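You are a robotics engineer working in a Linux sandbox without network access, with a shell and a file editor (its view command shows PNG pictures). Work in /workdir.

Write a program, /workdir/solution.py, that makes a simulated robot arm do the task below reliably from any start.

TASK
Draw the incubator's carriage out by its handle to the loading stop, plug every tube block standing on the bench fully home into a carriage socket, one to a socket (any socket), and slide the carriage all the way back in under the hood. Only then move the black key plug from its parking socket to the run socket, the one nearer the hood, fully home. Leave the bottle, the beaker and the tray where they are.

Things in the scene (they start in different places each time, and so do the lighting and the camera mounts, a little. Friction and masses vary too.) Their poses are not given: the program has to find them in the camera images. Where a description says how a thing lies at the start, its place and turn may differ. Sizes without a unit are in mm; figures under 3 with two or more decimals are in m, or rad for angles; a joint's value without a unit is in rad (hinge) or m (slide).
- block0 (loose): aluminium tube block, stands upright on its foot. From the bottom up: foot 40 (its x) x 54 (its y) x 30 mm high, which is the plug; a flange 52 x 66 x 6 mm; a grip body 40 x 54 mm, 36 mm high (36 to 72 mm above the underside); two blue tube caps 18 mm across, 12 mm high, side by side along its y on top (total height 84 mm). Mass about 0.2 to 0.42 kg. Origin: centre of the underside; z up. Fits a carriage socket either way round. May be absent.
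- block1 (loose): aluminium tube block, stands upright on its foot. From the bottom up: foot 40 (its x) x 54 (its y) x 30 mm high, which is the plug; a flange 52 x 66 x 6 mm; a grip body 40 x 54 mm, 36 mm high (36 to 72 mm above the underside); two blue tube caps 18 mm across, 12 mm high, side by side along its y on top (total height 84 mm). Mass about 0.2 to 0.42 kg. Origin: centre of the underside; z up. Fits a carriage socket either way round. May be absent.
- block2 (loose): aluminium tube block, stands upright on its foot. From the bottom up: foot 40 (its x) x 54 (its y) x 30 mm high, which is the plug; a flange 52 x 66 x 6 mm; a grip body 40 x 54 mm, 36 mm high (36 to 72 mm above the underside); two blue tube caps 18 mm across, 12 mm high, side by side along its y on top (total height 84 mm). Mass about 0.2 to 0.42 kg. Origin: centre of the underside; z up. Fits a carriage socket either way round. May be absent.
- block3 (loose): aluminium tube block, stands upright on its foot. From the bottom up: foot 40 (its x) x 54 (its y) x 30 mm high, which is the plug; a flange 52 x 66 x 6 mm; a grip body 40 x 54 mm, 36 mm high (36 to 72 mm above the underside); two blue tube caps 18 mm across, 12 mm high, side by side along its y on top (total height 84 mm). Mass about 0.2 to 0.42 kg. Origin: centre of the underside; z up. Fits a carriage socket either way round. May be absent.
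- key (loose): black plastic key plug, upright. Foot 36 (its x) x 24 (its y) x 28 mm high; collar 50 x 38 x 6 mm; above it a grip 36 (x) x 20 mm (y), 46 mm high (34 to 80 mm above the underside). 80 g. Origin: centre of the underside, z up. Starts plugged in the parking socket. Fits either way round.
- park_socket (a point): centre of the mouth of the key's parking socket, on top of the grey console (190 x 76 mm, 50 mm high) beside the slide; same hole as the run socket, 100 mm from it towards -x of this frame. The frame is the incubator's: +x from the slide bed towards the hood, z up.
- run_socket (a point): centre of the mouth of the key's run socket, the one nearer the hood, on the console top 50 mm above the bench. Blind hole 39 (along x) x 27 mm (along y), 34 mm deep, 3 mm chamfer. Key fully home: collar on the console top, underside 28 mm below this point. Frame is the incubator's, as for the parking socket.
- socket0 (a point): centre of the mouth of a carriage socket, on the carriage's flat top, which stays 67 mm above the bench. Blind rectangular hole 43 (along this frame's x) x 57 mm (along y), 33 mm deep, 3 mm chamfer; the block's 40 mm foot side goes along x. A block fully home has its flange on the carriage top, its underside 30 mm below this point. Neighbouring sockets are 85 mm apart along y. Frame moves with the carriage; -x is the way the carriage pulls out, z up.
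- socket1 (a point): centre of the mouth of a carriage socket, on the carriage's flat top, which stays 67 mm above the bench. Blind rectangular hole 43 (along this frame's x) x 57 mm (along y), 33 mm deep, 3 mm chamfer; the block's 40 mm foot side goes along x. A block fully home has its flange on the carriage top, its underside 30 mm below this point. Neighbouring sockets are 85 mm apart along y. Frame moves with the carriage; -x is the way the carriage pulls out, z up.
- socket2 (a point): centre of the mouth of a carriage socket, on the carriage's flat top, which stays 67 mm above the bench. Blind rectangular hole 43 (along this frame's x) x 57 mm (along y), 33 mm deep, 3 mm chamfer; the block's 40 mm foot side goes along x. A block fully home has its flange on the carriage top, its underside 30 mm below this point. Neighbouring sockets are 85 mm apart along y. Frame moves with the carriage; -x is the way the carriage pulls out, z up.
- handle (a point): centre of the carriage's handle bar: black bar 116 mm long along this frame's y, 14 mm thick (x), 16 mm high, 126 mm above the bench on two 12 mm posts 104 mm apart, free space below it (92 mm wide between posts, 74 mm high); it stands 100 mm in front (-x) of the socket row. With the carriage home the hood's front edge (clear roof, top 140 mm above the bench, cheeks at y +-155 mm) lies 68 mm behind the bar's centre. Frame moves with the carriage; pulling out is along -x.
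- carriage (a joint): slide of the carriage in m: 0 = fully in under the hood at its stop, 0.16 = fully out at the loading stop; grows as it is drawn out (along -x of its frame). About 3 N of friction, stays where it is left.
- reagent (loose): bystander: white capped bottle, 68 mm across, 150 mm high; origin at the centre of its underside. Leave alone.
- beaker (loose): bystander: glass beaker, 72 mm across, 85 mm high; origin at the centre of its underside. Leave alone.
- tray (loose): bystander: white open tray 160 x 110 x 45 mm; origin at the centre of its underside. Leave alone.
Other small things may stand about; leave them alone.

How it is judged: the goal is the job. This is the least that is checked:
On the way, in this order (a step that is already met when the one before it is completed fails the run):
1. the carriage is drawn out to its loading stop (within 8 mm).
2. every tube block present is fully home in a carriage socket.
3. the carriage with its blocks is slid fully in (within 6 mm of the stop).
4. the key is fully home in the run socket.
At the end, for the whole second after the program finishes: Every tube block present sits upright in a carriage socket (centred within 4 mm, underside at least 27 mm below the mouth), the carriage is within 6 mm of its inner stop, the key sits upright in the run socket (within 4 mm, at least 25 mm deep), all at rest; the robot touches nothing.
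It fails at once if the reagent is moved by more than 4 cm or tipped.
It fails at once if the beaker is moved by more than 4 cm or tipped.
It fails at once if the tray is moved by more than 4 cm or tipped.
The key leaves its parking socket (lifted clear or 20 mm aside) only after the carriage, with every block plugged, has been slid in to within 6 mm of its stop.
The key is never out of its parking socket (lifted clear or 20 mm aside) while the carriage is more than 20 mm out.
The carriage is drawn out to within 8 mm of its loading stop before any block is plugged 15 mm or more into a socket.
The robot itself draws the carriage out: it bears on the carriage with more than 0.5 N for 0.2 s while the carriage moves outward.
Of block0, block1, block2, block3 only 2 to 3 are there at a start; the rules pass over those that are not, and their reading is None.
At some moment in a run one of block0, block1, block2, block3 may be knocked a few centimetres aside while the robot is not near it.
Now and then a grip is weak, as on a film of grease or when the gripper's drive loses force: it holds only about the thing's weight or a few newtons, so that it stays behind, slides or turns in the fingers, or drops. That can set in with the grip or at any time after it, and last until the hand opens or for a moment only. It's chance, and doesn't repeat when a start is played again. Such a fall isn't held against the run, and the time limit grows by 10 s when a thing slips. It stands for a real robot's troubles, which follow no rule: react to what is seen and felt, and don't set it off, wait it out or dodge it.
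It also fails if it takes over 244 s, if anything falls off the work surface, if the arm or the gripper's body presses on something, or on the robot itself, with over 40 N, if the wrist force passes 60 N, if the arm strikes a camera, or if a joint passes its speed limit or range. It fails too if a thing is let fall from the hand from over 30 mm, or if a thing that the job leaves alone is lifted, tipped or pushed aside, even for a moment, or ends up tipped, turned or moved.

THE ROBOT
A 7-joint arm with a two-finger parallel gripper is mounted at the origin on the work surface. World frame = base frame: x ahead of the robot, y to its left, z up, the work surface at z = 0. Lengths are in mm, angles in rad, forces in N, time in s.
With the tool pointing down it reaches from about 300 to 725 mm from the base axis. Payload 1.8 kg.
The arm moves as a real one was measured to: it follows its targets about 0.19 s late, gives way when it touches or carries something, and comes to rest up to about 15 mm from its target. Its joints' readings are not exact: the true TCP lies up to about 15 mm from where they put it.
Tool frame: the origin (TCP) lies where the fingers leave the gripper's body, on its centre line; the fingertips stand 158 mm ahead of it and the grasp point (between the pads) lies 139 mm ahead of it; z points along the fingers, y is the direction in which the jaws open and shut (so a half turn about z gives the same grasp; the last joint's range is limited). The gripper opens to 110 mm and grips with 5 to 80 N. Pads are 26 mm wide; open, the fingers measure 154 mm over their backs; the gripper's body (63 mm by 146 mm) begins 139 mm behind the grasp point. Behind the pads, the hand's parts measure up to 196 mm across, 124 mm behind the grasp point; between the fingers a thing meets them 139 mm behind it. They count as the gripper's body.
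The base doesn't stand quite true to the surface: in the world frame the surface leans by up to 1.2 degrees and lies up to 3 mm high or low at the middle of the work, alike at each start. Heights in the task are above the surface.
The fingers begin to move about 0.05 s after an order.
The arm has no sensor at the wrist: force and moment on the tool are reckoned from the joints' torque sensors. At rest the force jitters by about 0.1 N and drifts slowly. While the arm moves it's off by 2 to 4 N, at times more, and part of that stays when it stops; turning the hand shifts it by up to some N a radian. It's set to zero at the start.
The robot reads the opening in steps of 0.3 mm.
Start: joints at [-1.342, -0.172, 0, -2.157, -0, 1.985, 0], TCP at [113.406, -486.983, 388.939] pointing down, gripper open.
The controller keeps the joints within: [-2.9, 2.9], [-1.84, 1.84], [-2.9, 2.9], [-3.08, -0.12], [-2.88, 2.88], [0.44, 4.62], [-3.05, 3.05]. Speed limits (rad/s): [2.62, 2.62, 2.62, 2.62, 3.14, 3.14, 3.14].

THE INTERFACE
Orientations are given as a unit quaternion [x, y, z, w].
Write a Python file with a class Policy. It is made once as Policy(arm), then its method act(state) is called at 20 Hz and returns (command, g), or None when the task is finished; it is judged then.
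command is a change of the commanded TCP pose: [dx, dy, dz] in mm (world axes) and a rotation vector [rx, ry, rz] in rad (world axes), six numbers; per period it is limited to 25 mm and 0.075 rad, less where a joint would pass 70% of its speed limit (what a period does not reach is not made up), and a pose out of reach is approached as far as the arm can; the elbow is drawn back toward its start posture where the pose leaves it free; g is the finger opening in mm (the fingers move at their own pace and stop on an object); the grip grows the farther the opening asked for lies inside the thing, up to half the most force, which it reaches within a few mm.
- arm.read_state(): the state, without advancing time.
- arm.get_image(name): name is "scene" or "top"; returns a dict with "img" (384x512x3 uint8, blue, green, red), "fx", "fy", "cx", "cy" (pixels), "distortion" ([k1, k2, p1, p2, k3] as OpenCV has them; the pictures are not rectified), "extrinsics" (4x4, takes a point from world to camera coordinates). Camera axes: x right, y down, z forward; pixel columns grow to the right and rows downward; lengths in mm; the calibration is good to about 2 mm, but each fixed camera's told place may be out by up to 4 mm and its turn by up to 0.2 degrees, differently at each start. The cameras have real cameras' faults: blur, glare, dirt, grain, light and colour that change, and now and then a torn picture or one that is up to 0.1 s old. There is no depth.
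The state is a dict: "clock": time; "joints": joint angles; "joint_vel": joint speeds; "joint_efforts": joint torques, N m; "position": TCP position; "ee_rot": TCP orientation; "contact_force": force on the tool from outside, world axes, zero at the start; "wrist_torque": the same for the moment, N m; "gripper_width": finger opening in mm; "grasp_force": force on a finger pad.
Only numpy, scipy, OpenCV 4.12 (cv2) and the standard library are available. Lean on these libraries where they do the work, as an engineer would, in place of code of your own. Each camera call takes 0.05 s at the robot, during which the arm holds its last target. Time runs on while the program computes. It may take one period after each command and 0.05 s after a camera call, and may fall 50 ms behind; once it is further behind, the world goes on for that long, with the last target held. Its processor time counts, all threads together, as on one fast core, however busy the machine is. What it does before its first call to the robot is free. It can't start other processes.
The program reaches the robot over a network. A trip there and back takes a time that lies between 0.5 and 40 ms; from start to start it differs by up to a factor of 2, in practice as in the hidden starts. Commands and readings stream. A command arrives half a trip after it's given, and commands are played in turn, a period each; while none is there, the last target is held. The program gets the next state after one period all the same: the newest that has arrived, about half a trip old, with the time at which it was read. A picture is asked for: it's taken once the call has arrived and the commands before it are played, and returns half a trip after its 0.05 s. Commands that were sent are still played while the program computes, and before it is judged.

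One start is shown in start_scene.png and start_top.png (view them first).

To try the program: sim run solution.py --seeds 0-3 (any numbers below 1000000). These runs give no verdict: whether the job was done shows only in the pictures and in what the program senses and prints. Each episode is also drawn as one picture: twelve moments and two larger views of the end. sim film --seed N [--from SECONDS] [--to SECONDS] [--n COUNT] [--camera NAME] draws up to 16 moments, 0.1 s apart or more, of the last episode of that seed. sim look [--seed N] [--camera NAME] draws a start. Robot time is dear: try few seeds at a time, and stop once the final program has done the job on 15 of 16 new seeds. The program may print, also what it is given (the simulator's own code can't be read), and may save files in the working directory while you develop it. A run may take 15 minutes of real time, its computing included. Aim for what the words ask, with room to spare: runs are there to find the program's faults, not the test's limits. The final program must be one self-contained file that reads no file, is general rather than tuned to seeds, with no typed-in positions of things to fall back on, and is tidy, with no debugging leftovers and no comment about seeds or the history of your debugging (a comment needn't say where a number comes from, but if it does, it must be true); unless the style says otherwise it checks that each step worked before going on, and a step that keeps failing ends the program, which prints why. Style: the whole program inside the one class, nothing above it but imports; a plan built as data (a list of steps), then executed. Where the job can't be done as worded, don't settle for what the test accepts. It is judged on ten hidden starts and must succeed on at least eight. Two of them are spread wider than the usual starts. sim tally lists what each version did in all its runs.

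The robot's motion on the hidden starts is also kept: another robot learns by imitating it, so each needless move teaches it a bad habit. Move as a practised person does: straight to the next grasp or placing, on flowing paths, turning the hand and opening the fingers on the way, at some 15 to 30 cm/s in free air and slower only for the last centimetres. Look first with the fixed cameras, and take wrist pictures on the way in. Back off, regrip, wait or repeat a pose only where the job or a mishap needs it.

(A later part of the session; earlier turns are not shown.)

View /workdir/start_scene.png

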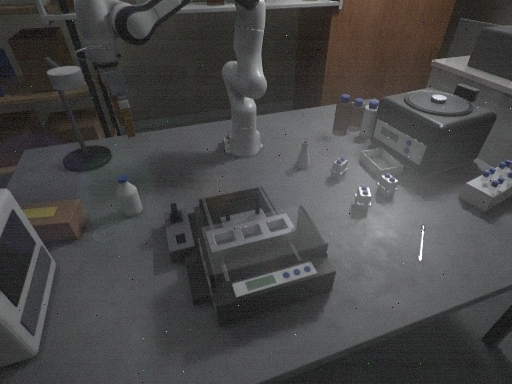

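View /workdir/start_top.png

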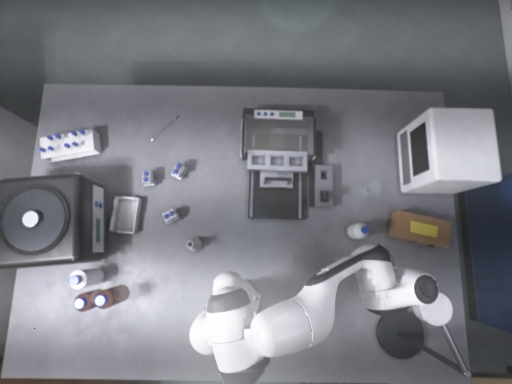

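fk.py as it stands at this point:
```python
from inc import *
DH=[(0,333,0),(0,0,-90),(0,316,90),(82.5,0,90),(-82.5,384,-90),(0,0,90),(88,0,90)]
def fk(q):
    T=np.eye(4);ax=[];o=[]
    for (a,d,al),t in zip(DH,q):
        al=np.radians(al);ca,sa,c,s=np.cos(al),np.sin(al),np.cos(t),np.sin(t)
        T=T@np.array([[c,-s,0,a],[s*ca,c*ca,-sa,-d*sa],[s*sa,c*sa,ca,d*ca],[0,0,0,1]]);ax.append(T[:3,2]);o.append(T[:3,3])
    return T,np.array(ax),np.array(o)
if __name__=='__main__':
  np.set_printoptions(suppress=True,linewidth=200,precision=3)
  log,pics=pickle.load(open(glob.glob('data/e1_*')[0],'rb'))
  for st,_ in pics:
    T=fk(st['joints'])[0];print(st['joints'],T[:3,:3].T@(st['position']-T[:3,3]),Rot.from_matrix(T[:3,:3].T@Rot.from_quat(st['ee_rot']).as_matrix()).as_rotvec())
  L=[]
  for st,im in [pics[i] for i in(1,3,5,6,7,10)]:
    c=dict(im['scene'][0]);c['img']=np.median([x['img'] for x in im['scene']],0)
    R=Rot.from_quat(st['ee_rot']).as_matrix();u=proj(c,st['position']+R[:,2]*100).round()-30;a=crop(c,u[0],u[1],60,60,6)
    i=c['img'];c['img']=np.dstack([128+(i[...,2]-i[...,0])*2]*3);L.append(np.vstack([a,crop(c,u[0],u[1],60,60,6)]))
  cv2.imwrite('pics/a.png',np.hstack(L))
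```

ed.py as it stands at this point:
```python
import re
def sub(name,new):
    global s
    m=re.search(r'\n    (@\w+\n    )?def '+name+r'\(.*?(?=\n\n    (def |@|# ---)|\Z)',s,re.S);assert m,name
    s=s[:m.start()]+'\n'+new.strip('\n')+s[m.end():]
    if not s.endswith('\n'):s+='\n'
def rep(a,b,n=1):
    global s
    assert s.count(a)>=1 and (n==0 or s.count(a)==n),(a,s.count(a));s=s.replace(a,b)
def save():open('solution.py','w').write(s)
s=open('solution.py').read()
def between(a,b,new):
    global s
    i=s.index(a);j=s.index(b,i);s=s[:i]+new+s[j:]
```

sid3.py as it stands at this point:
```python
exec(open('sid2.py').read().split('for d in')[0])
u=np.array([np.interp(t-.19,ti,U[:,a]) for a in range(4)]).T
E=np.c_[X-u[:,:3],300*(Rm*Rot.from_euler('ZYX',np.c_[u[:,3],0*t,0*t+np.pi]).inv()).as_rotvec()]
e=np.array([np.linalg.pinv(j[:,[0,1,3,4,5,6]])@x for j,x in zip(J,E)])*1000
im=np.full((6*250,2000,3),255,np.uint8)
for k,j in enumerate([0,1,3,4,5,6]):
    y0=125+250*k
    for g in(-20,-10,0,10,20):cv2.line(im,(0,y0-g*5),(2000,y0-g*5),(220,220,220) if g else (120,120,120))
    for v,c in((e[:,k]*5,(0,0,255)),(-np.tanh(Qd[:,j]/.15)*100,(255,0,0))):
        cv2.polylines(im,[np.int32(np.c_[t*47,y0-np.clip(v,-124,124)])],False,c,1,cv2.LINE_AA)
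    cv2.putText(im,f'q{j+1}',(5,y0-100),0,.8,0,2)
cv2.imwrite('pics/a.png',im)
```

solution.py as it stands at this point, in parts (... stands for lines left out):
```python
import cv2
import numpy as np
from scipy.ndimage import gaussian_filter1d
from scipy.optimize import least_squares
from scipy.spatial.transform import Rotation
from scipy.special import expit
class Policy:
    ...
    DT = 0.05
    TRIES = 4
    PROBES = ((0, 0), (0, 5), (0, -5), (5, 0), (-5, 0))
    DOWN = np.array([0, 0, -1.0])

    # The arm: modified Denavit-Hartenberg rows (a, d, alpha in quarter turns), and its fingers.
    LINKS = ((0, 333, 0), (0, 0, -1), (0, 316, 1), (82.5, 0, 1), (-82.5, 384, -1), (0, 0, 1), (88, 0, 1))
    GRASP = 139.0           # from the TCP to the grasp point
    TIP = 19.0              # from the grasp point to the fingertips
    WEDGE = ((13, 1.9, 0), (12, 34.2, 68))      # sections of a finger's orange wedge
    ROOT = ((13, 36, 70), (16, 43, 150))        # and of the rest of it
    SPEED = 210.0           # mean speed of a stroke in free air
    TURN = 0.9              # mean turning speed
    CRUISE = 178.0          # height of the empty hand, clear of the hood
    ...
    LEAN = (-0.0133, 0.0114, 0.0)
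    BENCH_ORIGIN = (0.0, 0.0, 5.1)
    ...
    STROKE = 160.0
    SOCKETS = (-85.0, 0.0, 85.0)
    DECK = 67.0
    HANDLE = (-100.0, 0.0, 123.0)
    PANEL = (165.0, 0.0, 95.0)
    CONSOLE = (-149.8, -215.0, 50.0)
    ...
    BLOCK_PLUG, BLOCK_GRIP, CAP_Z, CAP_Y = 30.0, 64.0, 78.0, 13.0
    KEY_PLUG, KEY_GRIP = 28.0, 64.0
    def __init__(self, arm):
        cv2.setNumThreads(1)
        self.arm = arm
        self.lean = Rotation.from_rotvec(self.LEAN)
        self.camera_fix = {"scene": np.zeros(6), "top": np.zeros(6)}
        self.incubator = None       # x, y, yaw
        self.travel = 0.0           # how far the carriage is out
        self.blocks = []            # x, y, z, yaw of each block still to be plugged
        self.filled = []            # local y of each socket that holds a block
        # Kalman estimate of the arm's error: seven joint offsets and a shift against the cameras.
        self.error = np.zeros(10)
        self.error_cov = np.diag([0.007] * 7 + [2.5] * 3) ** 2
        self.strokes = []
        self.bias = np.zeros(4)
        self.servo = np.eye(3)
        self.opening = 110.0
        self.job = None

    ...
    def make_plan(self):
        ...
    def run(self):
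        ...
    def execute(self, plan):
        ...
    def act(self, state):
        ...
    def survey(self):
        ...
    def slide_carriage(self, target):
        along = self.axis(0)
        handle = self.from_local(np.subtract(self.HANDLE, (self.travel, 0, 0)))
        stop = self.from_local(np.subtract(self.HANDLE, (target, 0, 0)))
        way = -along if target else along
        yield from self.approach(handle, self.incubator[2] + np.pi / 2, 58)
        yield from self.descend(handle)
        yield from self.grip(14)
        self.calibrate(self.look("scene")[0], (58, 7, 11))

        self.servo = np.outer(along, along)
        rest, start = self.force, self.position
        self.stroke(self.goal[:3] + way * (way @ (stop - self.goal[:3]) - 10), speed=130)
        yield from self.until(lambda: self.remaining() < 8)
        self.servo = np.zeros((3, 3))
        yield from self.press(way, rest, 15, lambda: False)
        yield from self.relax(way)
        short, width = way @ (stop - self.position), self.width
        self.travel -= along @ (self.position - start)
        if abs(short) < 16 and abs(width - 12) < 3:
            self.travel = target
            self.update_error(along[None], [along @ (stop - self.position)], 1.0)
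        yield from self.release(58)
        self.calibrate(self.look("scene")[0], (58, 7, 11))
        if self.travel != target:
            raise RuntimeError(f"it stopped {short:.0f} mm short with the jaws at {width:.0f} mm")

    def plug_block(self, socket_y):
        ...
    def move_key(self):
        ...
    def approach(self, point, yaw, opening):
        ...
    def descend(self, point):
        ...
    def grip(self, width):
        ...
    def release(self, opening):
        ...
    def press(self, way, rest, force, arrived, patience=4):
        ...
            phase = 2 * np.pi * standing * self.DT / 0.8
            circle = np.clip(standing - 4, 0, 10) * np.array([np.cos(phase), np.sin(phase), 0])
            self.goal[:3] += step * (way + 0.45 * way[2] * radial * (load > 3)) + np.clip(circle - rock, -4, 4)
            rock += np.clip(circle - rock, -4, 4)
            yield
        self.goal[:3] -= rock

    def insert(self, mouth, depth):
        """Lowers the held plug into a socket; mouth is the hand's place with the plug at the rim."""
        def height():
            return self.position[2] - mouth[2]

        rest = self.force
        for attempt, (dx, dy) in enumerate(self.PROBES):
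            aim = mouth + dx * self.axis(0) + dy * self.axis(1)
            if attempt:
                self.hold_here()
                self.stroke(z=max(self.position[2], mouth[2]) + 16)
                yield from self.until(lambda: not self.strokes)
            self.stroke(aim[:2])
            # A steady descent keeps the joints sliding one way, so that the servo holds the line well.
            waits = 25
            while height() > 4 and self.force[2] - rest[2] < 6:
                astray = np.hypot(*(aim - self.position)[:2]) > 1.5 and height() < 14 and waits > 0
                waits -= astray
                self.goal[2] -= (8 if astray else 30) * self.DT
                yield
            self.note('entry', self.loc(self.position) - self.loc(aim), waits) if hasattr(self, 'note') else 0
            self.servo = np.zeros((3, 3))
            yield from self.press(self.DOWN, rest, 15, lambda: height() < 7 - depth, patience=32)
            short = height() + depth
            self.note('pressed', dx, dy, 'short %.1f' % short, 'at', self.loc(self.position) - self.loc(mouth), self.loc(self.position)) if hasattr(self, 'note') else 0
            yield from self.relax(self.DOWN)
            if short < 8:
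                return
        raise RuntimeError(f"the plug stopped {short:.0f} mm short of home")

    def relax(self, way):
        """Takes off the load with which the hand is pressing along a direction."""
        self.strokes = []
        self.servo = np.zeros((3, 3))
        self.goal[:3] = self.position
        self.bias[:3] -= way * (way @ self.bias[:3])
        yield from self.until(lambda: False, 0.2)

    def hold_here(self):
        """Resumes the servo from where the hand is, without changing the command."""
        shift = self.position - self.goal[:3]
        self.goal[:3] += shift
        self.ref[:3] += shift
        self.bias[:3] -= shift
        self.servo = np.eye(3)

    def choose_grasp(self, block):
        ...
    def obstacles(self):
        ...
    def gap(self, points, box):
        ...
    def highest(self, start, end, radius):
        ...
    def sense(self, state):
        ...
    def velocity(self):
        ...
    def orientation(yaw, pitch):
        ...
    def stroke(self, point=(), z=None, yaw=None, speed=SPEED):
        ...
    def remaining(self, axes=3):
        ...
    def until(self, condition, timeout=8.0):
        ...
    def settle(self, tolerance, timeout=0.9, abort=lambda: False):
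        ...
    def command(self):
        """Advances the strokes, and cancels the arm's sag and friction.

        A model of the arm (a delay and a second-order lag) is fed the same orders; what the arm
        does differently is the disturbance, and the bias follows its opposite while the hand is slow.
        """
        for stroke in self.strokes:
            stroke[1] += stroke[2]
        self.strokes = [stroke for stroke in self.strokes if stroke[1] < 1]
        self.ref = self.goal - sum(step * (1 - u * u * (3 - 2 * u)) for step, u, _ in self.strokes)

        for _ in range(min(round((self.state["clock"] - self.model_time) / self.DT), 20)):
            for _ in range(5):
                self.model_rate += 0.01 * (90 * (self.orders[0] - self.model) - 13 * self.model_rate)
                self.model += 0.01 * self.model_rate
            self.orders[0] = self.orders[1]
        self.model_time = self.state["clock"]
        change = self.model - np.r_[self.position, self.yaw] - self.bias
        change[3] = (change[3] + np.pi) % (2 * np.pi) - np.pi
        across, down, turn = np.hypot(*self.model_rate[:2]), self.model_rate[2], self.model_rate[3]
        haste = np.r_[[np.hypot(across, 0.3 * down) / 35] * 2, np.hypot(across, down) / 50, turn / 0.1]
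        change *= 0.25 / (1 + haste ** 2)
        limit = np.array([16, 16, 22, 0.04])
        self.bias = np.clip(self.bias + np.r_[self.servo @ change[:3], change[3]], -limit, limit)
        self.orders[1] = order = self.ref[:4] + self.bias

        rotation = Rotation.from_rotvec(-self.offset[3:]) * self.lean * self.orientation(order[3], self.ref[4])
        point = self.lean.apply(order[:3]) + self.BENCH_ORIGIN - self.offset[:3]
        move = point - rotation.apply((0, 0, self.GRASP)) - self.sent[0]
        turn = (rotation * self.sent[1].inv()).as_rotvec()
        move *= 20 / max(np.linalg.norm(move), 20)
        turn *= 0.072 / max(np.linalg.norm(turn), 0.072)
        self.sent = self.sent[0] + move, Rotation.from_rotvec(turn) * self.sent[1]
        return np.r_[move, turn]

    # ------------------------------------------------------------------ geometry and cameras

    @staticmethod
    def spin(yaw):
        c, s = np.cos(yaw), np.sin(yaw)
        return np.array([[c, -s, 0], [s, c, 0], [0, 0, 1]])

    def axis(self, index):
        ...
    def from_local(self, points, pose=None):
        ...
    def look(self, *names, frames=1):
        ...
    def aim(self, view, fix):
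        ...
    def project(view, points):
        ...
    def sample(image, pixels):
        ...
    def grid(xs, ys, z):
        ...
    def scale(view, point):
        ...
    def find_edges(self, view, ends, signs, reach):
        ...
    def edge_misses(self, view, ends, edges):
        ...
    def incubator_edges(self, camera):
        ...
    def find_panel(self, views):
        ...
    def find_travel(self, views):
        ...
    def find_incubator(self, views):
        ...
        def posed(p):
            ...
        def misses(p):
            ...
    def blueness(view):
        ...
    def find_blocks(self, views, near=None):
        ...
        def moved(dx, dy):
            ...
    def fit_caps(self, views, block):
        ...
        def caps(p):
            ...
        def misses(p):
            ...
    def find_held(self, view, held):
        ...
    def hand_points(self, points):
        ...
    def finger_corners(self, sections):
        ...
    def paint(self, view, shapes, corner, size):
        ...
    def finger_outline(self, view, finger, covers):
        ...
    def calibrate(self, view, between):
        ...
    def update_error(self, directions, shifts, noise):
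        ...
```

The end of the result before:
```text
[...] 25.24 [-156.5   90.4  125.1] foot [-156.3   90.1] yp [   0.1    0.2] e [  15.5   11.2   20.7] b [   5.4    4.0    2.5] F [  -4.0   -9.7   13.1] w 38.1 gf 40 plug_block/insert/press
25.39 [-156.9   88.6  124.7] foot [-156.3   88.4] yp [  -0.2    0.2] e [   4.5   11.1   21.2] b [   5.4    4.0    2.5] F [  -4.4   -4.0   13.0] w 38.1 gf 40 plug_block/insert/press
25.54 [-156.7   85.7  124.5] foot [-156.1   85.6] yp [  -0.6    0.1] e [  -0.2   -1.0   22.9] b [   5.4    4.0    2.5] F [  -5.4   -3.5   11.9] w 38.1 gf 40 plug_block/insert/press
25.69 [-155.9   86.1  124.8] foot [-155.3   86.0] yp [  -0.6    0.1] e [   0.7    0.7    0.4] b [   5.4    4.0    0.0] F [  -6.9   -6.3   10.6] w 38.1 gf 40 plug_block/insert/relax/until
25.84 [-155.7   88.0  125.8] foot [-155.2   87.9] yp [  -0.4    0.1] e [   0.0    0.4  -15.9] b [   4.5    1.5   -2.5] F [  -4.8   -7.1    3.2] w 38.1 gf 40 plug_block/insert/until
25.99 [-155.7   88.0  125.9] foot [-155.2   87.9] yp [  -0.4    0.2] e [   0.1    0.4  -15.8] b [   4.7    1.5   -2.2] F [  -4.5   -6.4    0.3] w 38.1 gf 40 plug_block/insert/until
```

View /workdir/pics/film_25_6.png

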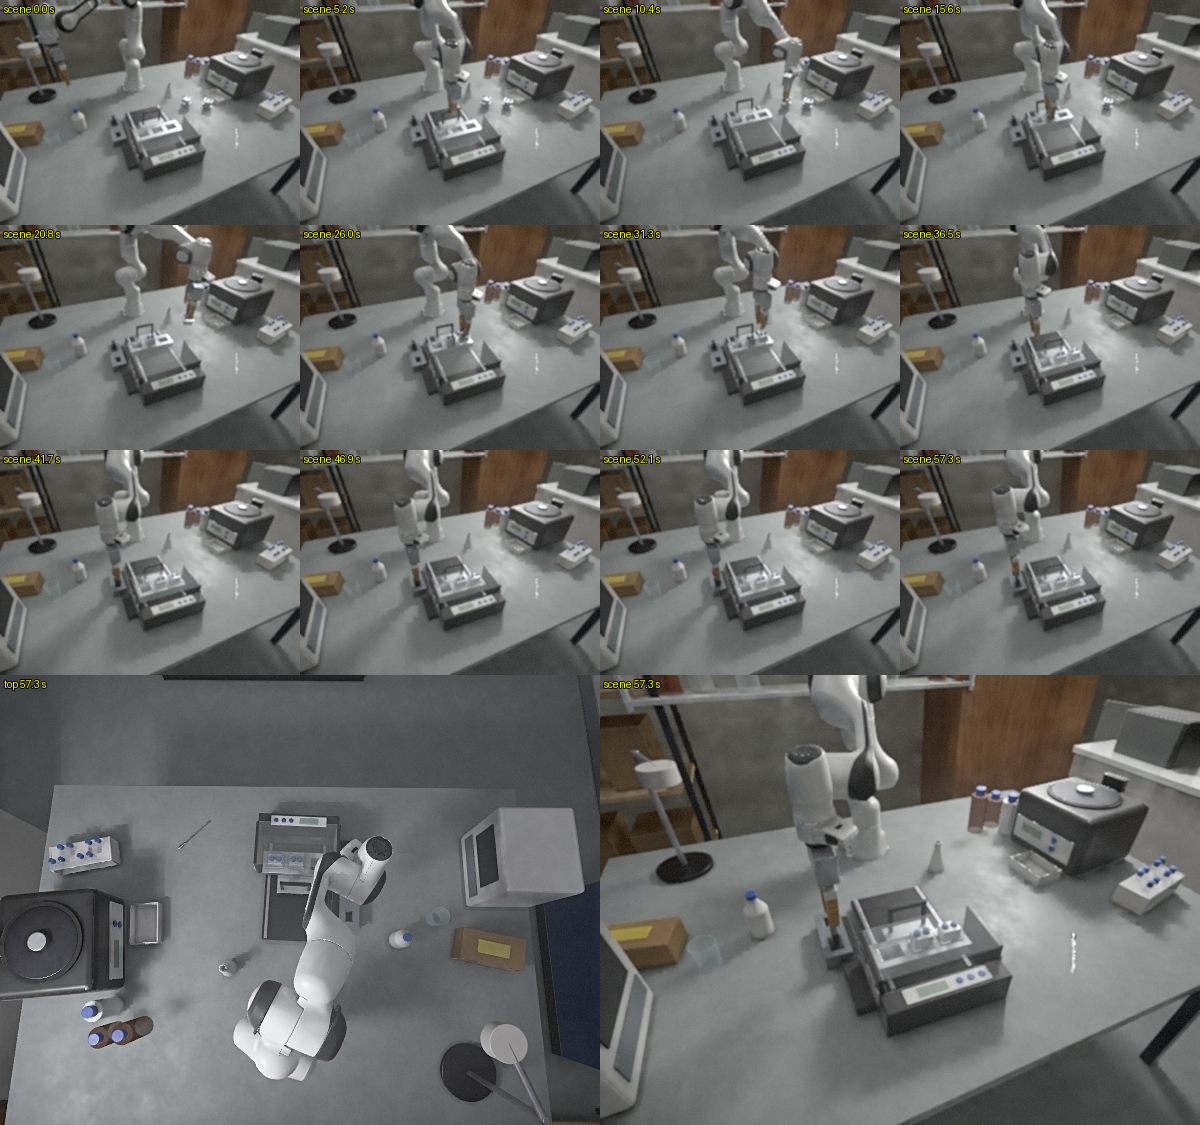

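```bash
cd /workdir; cat > sid5.py <<'E'
exec(open('sid2.py').read().split('for d in')[0])
Qd=np.array([l[0]['joint_vel'] for l in log])
def Kq(q,kx=400,kr=15,off=107):
    T,ax,o=fk(q);Jf=np.r_[np.cross(ax,T[:3,3]+off*T[:3,2]-o).T/1000,ax.T]
    return Jf.T@np.diag([kx]*3+[kr]*3)@Jf+np.diag([40,30,50,25,35,25,10]),Jf.T@np.diag([37]*3+[2]*3)@Jf+np.diag([4,6,5,5,3,2,1])
u=np.array([np.interp(t-.1,ti,U[:,a]) for a in range(4)]).T
E=np.c_[X-u[:,:3],300*(Rm*Rot.from_euler('ZYX',np.c_[u[:,3],0*t,0*t+np.pi]).inv()).as_rotvec()]
tau=[]
for j,x,q,qd in zip(J,E,Q,Qd):
    K,Dm=Kq(q);Ki=np.linalg.inv(K);e=Ki@j.T@np.linalg.solve(j@Ki@j.T,x);tau.append(-K@e-Dm@qd)
tau=np.array(tau)
im=np.full((7*220,2000,3),255,np.uint8)
for k in range(7):
    y0=110+220*k
    for g in(-2,-1,0,1,2):cv2.line(im,(0,y0-g*50),(2000,y0-g*50),(220,220,220) if g else (120,120,120))
    for v,c in((tau[:,k]*50,(0,0,255)),(np.tanh(Qd[:,k]/.05)*30,(255,0,0))):
        cv2.polylines(im,[np.int32(np.c_[t*47,y0-np.clip(v,-109,109)])],False,c,1,cv2.LINE_AA)
    cv2.putText(im,f'q{k+1}',(5,y0-80),0,.8,0,2)
    for sg in(1,-1):
        mm=m&(Qd[:,k]*sg>.015)&(abs(Qd).max(1)<.35);print(k+1,sg,mm.sum(),np.percentile(tau[mm,k],[25,50,75]) if mm.any() else 0)
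cv2.imwrite('pics/a.png',im)
E
python3 sid5.py
```

View /workdir/pics/a.png

```text
1 1 170 [-0.03  0.16  0.47]
1 -1 77 [-0.85 -0.07  0.13]
2 1 113 [-0.2   0.26  0.37]
2 -1 69 [-2.69 -1.94 -1.49]
3 1 47 [-0.3  -0.21  0.33]
3 -1 180 [-0.54  0.36  0.49]
4 1 86 [1.26 1.33 1.42]
4 -1 76 [-1.13 -0.77 -0.41]
5 1 5 [0.9  0.91 0.91]
5 -1 35 [-0.97 -0.8  -0.2 ]
6 1 87 [0.74 0.75 0.77]
6 -1 47 [-0.58 -0.5  -0.45]
7 1 45 [0.22 0.34 0.45]
7 -1 92 [-0.59 -0.53 -0.46]
```

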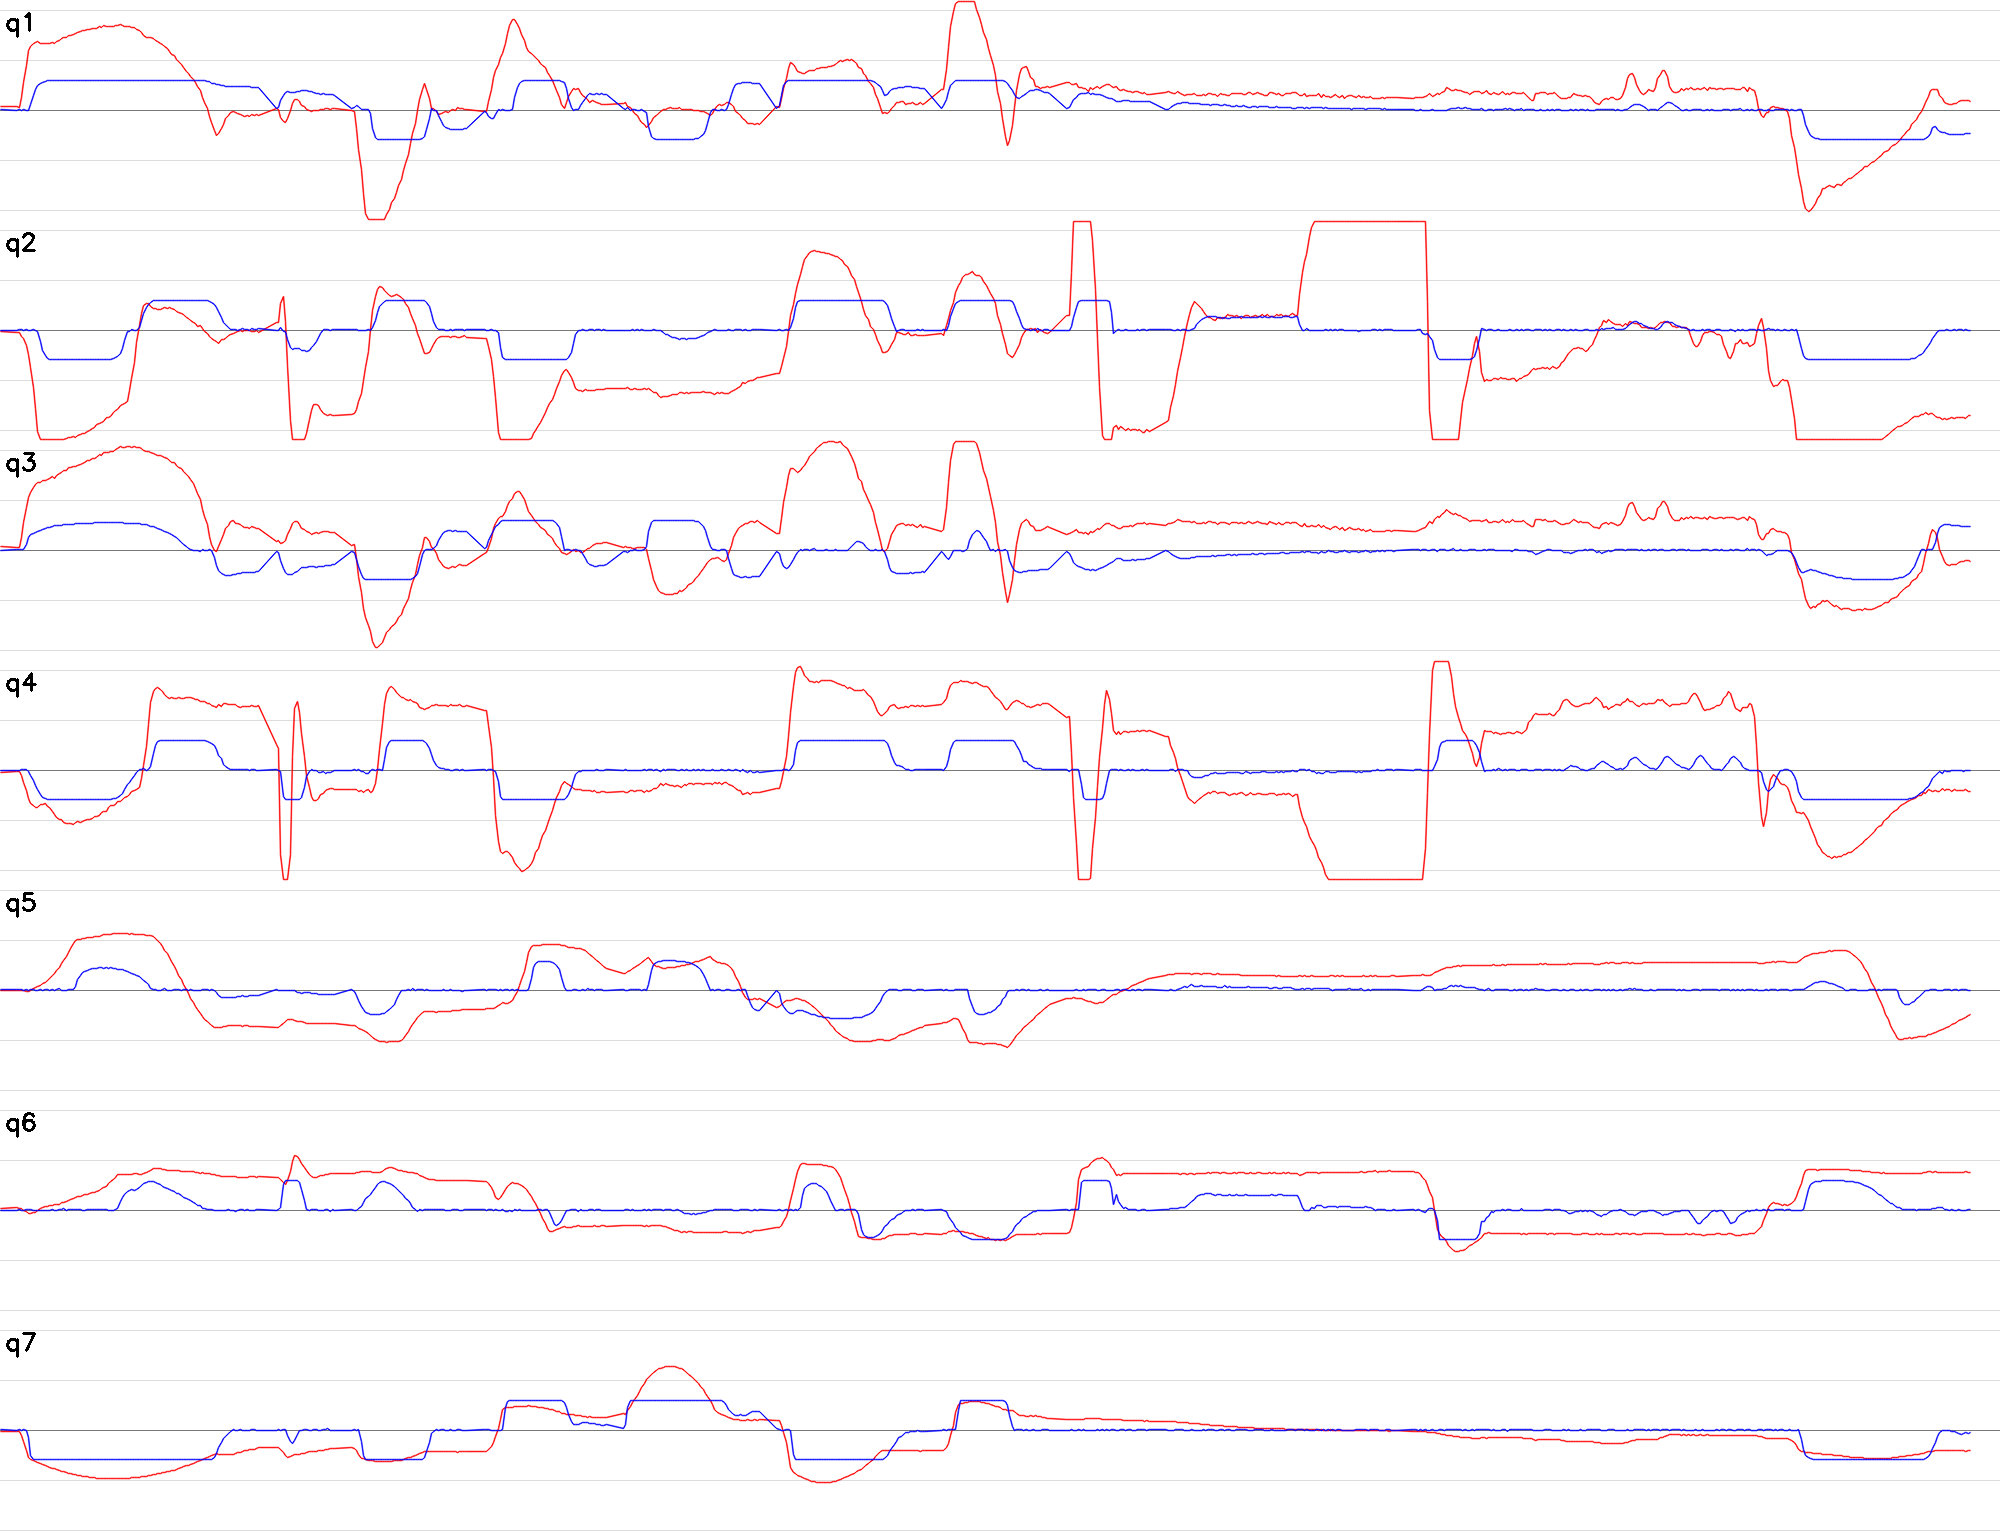

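```bash
cd /workdir; cat > mock.py <<'E'
from fk import *
Q0=np.array([-1.342,-.172,0,-2.157,0,1.985,0])
def frames(q):
    T=np.eye(4);o=[]
    for (a,d,al),t in zip(DH,q):
        al=np.radians(al);ca,sa,c,s=np.cos(al),np.sin(al),np.cos(t),np.sin(t)
        T=T@np.array([[c,-s,0,a/1e3],[s*ca,c*ca,-sa,-d/1e3*sa],[s*sa,c*sa,ca,d/1e3*ca],[0,0,0,1]]);o.append(T)
    return np.array(o)
def jac(T,p):return np.r_[np.cross(T[:,:3,2],p-T[:,:3,3]).T,T[:,:3,2].T]
MS=[3,2.3,2.4,2.4,3.5,1.4,1.9];CM=[[0,0,-.05],[0,-.07,0],[.04,.02,-.03],[-.04,.05,0],[0,.04,-.12],[.06,0,0],[0,0,.14]]
class Sim:
    def __init__(s,q=Q0,fs=1,delay=2):
        s.q=np.array(q,float);s.qd=np.zeros(7);s.qt=s.q.copy();T=frames(s.q)[-1];s.p=T[:3,3]+.1905*T[:3,2];s.R=Rot.from_matrix(T[:3,:3]);s.t=0
        s.f=np.array([.6,1,.4,.88,.85,.6,.45])*fs;s.b=np.array([0,.75,0,-.43,0,-.13,0]);s.queue=[s.qt.copy()]*(delay+1);s.F=np.zeros(3);s.contact=None;s.weight=0;s.g=110;s.w=110
    def read_state(s):
        T=frames(s.q)[-1];return dict(clock=s.t,joints=s.q.copy(),joint_vel=s.qd.copy(),position=1000*(T[:3,3]+.1905*T[:3,2]),ee_rot=Rot.from_matrix(T[:3,:3]).as_quat(),contact_force=s.F+np.random.randn(3)*.3,gripper_width=s.w,grasp_force=0,wrist_torque=np.zeros(3))
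    def step(s,c=np.zeros(6)):
        s.p=s.p+c[:3]/1e3;s.R=Rot.from_rotvec(c[3:])*s.R
        for i in range(2):
            T=frames(s.qt);p=T[-1,:3,3]+.1905*T[-1,:3,2];J=jac(T,p);P=np.linalg.pinv(J)
            s.qt=s.qt+P@np.r_[s.p-p,(s.R*Rot.from_matrix(T[-1,:3,:3]).inv()).as_rotvec()]+(np.eye(7)-P@J)@(Q0-s.qt)*np.array([0,0,1,0,1,0,0])*.04
        s.queue=s.queue[1:]+[s.qt.copy()] if False else s.queue+[s.qt.copy()];a,b=s.queue[0],s.queue[1];s.queue.pop(0)
        T=frames(s.q);M=np.eye(7)*.12
        for i in range(7):
            J=jac(T,T[i,:3,:3]@CM[i]+T[i,:3,3]);J[:,i+1:]=0;M+=MS[i]*J[:3].T@J[:3]+.01*J[3:].T@J[3:]
        Jf=jac(T,T[-1,:3,3]+.107*T[-1,:3,2]);K=Jf.T@np.diag([400]*3+[15]*3)@Jf+np.diag([40,30,50,25,35,25,10]);D=Jf.T@np.diag([37]*3+[2]*3)@Jf+np.diag([4,6,5,5,3,2,1])
        foot=T[-1,:3,3]+.3925*T[-1,:3,2];Jt=jac(T,foot)[:3];q0=s.q.copy();h=.0025;A=np.linalg.inv(M+h*D);Fs=0
        for k in range(20):
            F=np.array([0,0,-s.weight])+(s.contact((foot+Jt@(s.q-q0))*1e3) if s.contact else 0);Fs=Fs+F/20
            v=A@(M@s.qd+h*(K@(a+(b-a)*(k+.5)/20-s.q)+s.b+Jt.T@F));l=getattr(s,'l',np.zeros(7));v=v+A@l
            for it in range(2):
                for j in range(7):
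                    n=min(max(l[j]-v[j]/A[j,j],-h*s.f[j]),h*s.f[j]);v+=A[:,j]*(n-l[j]);l[j]=n
            s.l=l;s.qd=v;s.q=s.q+h*v
        s.F=Fs;s.t+=.05
if __name__=='__main__':
    np.set_printoptions(suppress=True,precision=1)
    log,pics=pickle.load(open(glob.glob('data/e1_*')[0],'rb'))
    for delay in(0,1,2):
        s=Sim(delay=delay);p=log[0][1];y=log[0][2];E=[]
        for i,(st,pp,yy,g) in enumerate(log[:-1]):
            if 27<st['clock']:break
            gp=lambda st:st['position']+Rot.from_quat(st['ee_rot']).apply([0,0,139])
            while s.t<log[i+1][0]['clock']-.075:s.step()
            s.step(np.r_[pp-p,0,0,yy-y]);p,y=pp,yy;E.append(gp(s.read_state())-gp(log[i+1][0]))
        print(delay,np.sqrt(np.mean(np.square(E),0)),np.median(np.abs(E),0))
E
OMP_NUM_THREADS=1 python3 mock.py
```

```text
0 [4.3 6.5 2.2] [2.3 3.5 0.7]
1 [2.1 3.1 1.2] [1.4 2.9 0.7]
2 [2.2 3.3 1.8] [1.4 3.1 0.8]
```

```bash
cd /workdir; cat > p6.py <<'E'
from ed import *
between("        self.orders[1] = order =","        move = point -",'''        order = self.ref[:4] + self.bias
        push = self.friction_push(order - self.orders[1]) + np.r_[np.zeros(6)]
        self.orders[1] = order

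        rotation = Rotation.from_rotvec(push[3:] - self.offset[3:]) * self.lean * self.orientation(order[3], self.ref[4])
        point = self.lean.apply(order[:3]) + self.BENCH_ORIGIN + push[:3] - self.offset[:3]
''')
rep('''    # ------------------------------------------------------------------ geometry and cameras
''','''    def friction_push(self, step):
        """The extra displacement at which the arm's springs overcome its joints' friction on a step."""
        joints = self.jacobian[:, :7] / [[1000], [1000], [1000], [1], [1], [1]]
        turning = np.linalg.pinv(joints) @ np.r_[step[:3] / 1000, 0, 0, step[3]]
        self.sliding = np.clip(self.sliding + turning / self.EPS, -1, 1)
        flange = np.r_[joints[:3] + np.cross(joints[3:].T, self.rotation.apply((0, 0, -0.2225))).T, joints[3:]]
        stiffness = flange.T @ np.diag(self.HAND_SPRINGS) @ flange + np.diag(self.JOINT_SPRINGS)
        return self.jacobian[:, :7] @ np.linalg.solve(stiffness, self.SHARE * np.multiply(self.JOINT_FRICTION, self.sliding))

    # ------------------------------------------------------------------ geometry and cameras
''')
rep("    GRASP = 139.0 ","""    HAND_SPRINGS = (400, 400, 400, 15, 15, 15)              # N/m and N m/rad, at the flange
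    JOINT_SPRINGS = (40, 30, 50, 25, 35, 25, 10)            # N m/rad
    JOINT_FRICTION = (0.4, 1.0, 0.3, 0.88, 0.4, 0.6, 0.45)  # N m
    EPS = 0.002
    SHARE = 0.8
    GAIN = 0.25
    GRASP = 139.0 """)
rep("change *= 0.25 /","change *= self.GAIN /")
rep("        self.bias = np.zeros(4)\n","        self.bias = np.zeros(4)\n        self.sliding = np.zeros(7)\n")
save()
E
python3 p6.py; cat > tune.py <<'E'
from mock import *
from solution import Policy
import multiprocessing as mp,sys
np.set_printoptions(suppress=True,precision=1,linewidth=200)
def trial(a):
    par,seed=a;r=np.random.RandomState(seed);np.random.seed(seed)
    s=Sim([.5,0,0,-2.3,0,2.3,-1.1],fs=r.uniform(.8,1.2),delay=1+seed%2);p=Policy(s);[setattr(p,k,v) for k,v in par.items()]
    p.incubator=np.array([r.uniform(620,750),r.uniform(-200,40),r.uniform(-.15,.15)]);out={}
    def job():
        b=np.array([r.uniform(350,620),r.uniform(150,420),64]);yield from p.approach(b,np.pi/2+r.uniform(-1,1.4),70);t=s.t;yield from p.descend(b);out['pick']=[*(p.position-b),s.t-t]
        yield from p.until(lambda:False,.4);s.weight=r.uniform(2,4);p.bias[2]+=5
        m=p.from_local((-160,r.choice([-85,0,85]),130));p.stroke(z=168);yield from p.until(lambda:p.ref[2]>128);p.stroke(m[:2],yaw=p.incubator[2]+np.pi/2)
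        yield from p.until(lambda:p.remaining(2)<25);t=s.t;p.stroke(z=m[2]+22);yield from p.settle(5.);s.step();s.step()
        m[1]+=r.randn()*2
        def press(*a,**k):
            yield from p.until(lambda:False,.1);out['entry']=[*(p.position-m)[:2],s.t-t,np.degrees(p.yaw-p.goal[3])];raise StopAsyncIteration
        p.press=press;yield from p.insert(m,30)
    p.run=job
    try:
        while s.t<20:s.step(p.act(s.read_state())[0])
    except StopAsyncIteration:pass
    return out['pick']+out['entry']
if __name__=='__main__':
  with mp.Pool(4) as P:
    for par in eval(sys.argv[1]):
        R=np.array(P.map(trial,[(par,k) for k in range(16)]));print(par,'rms',np.sqrt((R**2).mean(0)),'max',abs(R).max(0),flush=True)
E
export OMP_NUM_THREADS=1; time python3 tune.py "[dict(SHARE=a,EPS=e,GAIN=g) for a,e,g in[(0,.002,.25),(.6,.002,.25),(.9,.002,.25),(.6,.006,.25),(.9,.006,.25),(.6,.002,.12),(.9,.002,.12),(.9,.006,.12)]]"
```

```text
{'SHARE': 0, 'EPS': 0.002, 'GAIN': 0.25} rms [1.7 2.3 2.1 1.3 1.8 1.2 1.8 0.3] max [3.2 3.5 3.7 1.6 3.6 2.9 1.9 0.6]
{'SHARE': 0.6, 'EPS': 0.002, 'GAIN': 0.25} rms [1.4 1.7 2.4 1.4 0.5 0.8 1.7 0.1] max [3.3 2.9 3.6 1.6 1.2 1.4 1.9 0.3]
{'SHARE': 0.9, 'EPS': 0.002, 'GAIN': 0.25} rms [1.4 1.7 2.6 1.6 0.8 0.9 1.7 0.2] max [2.7 3.5 3.6 1.8 2.7 1.7 2.1 0.3]
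{'SHARE': 0.6, 'EPS': 0.006, 'GAIN': 0.25} rms [1.6 1.5 2.6 1.4 0.7 0.8 1.7 0.1] max [2.7 2.8 3.5 1.7 1.8 1.9 1.9 0.3]
{'SHARE': 0.9, 'EPS': 0.006, 'GAIN': 0.25} rms [1.8 1.7 3.2 1.5 1.1 0.6 1.7 0.2] max [4.  3.8 5.3 1.8 2.3 1.1 2.  0.4]
{'SHARE': 0.6, 'EPS': 0.002, 'GAIN': 0.12} rms [1.4 1.5 2.6 1.4 0.5 0.8 1.7 0.2] max [2.6 2.8 3.6 1.6 1.  1.6 1.9 0.4]
{'SHARE': 0.9, 'EPS': 0.002, 'GAIN': 0.12} rms [1.2 1.4 2.4 1.5 0.4 0.8 1.7 0.1] max [2.3 3.2 3.7 1.6 1.2 1.2 1.9 0.4]
{'SHARE': 0.9, 'EPS': 0.006, 'GAIN': 0.12} rms [1.6 1.5 2.7 1.5 0.7 0.7 1.8 0.2] max [2.8 2.8 3.9 1.7 1.4 1.6 2.2 0.7]

real	0m16.937s
user	1m0.656s
sys	0m0.210s
```

```bash
cd /workdir; cat > p7.py <<'E'
from ed import *
rep("SHARE = 0.8\n    GAIN = 0.25","SHARE = 0.7\n    GAIN = 0.18\n    LOAD = 3.0\n    PERIOD = 0.9\n    R0 = 5\n    GROW = 4\n    RMAX = 20\n    KF = 6")
sub('press','''
    def press(self, way, rest, force):
        """Advances along a direction until the hand stands still against the force.

        The arm's springs turn a push downwards partly outwards, so a loaded push leans towards the base.
        """
        radial = np.r_[self.position[:2], 0] / np.hypot(*self.position[:2])
        standing = 0
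        for _ in range(100):
            load = way @ (rest - self.force)
            standing = standing + 1 if abs(way @ self.velocity) < 6 and load > 0.7 * force else 0
            if standing > 2:
                return
            self.goal[:3] += np.clip(8 * (force - load), -30, 55) * self.DT * (way + 0.45 * way[2] * radial * (load > 3))
            yield
''')
rep("self.press(way, rest, 15, lambda: False)","self.press(way, rest, 15)")
sub('insert','''
    def insert(self, mouth, depth):
        """Lowers the held plug into a socket; mouth is the hand's place with the plug at the rim."""
        def height():
            return self.position[2] - mouth[2]

        # A steady descent keeps the joints sliding one way, so that the servo holds the line well.
        self.stroke(mouth[:2])
        rest, waits = self.force, 20
        while height() > -5 and self.force[2] - rest[2] < 3.5 and self.goal[2] > self.position[2] - 30:
            astray = np.hypot(*(mouth - self.position)[:2]) > 1.5 and 4 < height() < 14 and waits > 0
            waits -= astray
            self.goal[2] -= (10 if astray else 35) * self.DT
            if height() > 7:
                rest = rest + 0.3 * (self.force - rest)
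            if height() < 4 and self.servo.any():
                self.note('entry', self.loc(self.position) - self.loc(mouth), waits) if hasattr(self, 'note') else 0
                self.servo = np.zeros((3, 3))
            yield
        self.servo = np.zeros((3, 3))

        # On the rim or its chamfer it feels for the hole in a spiral, too lightly to stick there.
        circle = np.zeros(2)
        for time in np.arange(0, 6, self.DT):
            if height() < -5:
                break
            radius, phase = min(25 * time, self.R0 + self.GROW * time, self.RMAX), 2 * np.pi * time / self.PERIOD
            step = radius * np.array([np.cos(phase), np.sin(phase)]) - circle
            self.goal[:3] += np.r_[step, np.clip(self.KF * (self.force[2] - rest[2] - self.LOAD), -25, 25) * self.DT]
            circle += step
            yield
        self.note('search', time, self.loc(self.position) - self.loc(mouth)) if hasattr(self, 'note') else 0
        if time:
            self.stroke(self.position[:2])
        if height() < -5:
            yield from self.press(self.DOWN, rest, 12)
        short = height() + depth
        self.note('pressed', 'short %.1f' % short, 'at', self.loc(self.position) - self.loc(mouth), self.loc(self.position)) if hasattr(self, 'note') else 0
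        yield from self.relax(self.DOWN)
        if short > 8:
            raise RuntimeError(f"the plug stopped {short:.0f} mm short of home")
''')
save()
E
python3 p7.py; cat > tune2.py <<'E'
from mock import *
from solution import Policy
import multiprocessing as mp,sys
np.set_printoptions(suppress=True,precision=1,linewidth=200)
def trial(a):
    par,seed=a;r=np.random.RandomState(seed);np.random.seed(seed)
    s=Sim([-.1,-.1,0,-2.4,0,2.3,-1.7],fs=r.uniform(.8,1.2),delay=1+seed%2);p=Policy(s);[setattr(p,k,v) for k,v in par.items()]
    p.incubator=np.array([r.uniform(620,750),r.uniform(-200,40),0]);out={};mu=r.uniform(.5,1.1);s.weight=3;err=[2.5,4,5.5,7][seed//2%4];an=r.uniform(0,6.28);off=r.randn()*.7
    m=p.from_local((-160,0,130));c=p.lean.apply(m-[0,0,63])+p.BENCH_ORIGIN+[err*np.cos(an),err*np.sin(an),0];anch=np.zeros(3);mx=[0]
    def contact(x):
        d=x-c;F=np.zeros(3);hit=False
        for k in(0,1):
            e=abs(d[k])-1.5;n=np.zeros(3);sg=-np.sign(d[k]);cand=[(-d[2],(0,1)),((e-3-d[2])/1.414,(sg*.707,.707)),(e,(sg,0))];pen,nn=min(cand)
            if pen>0:n[k],n[2]=nn;F+=5*pen*n
        if d[2]<-30:F[2]+=5*(-30-d[2])
        N=np.linalg.norm(F)
        if N==0:anch[:]=x;return F
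        n=F/N;t=(anch-x)*3;t-=n*(n@t);T=np.linalg.norm(t)
        if T>mu*N:t*=mu*N/T
        anch[:]=x+t/3;mx[0]=max(mx[0],N);return F+t
    rs=s.read_state
    def read():
        st=rs();st['contact_force']=st['contact_force']+[0,0,off*(s.contact is not None and p.position[2]<134)];return st
    def job():
        p.stroke(m+[0,60,40],yaw=np.pi/2);yield from p.settle(5.);p.stroke(m+[0,0,22]);yield from p.settle(5.);s.contact=contact;t=s.t
        try: yield from p.insert(m,30);out['t']=s.t-t
        except RuntimeError: out['t']=99
    p.run=job
    while (a:=p.act(read())) is not None:s.step(a[0])
    return err,out['t'],mx[0]
if __name__=='__main__':
  with mp.Pool(4) as P:
    for par in eval(sys.argv[1]):
        R=np.array(P.map(trial,[(par,k) for k in range(48)]));print(par,[(e,int((R[R[:,0]==e,1]>50).sum()),round(float(np.median(R[R[:,0]==e,1])),1)) for e in(2.5,4,5.5,7)],R[:,2].max(),flush=True)
E
export OMP_NUM_THREADS=1; time python3 tune2.py "[{},dict(LOAD=2),dict(LOAD=4),dict(PERIOD=.6),dict(PERIOD=1.2),dict(R0=8,GROW=3),dict(KF=3),dict(R0=8,GROW=3,LOAD=2,KF=4,PERIOD=.8)]"
```

```text
{} [(2.5, 0, 2.1), (4, 0, 2.2), (5.5, 0, 3.0), (7, 4, 4.6)] 16.73368817066037
{'LOAD': 2} [(2.5, 0, 2.1), (4, 0, 2.2), (5.5, 2, 3.1), (7, 4, 5.7)] 16.095052533912938
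{'LOAD': 4} [(2.5, 0, 2.1), (4, 0, 2.2), (5.5, 1, 2.9), (7, 2, 4.6)] 16.096187457048828
{'PERIOD': 0.6} [(2.5, 0, 2.1), (4, 0, 2.2), (5.5, 1, 2.9), (7, 7, 99.0)] 16.12410060630765
{'PERIOD': 1.2} [(2.5, 0, 2.1), (4, 0, 2.2), (5.5, 1, 3.2), (7, 1, 4.8)] 17.783834064343615
{'R0': 8, 'GROW': 3} [(2.5, 0, 2.1), (4, 0, 2.2), (5.5, 1, 3.0), (7, 4, 4.4)] 16.286700813801254
{'KF': 3} [(2.5, 0, 2.1), (4, 0, 2.2), (5.5, 2, 3.0), (7, 5, 5.5)] 15.451058033004136
{'R0': 8, 'GROW': 3, 'LOAD': 2, 'KF': 4, 'PERIOD': 0.8} [(2.5, 0, 2.1), (4, 0, 2.2), (5.5, 3, 3.0), (7, 6, 52.2)] 15.91366874987136

real	0m52.886s
user	3m0.615s
sys	0m0.171s
```

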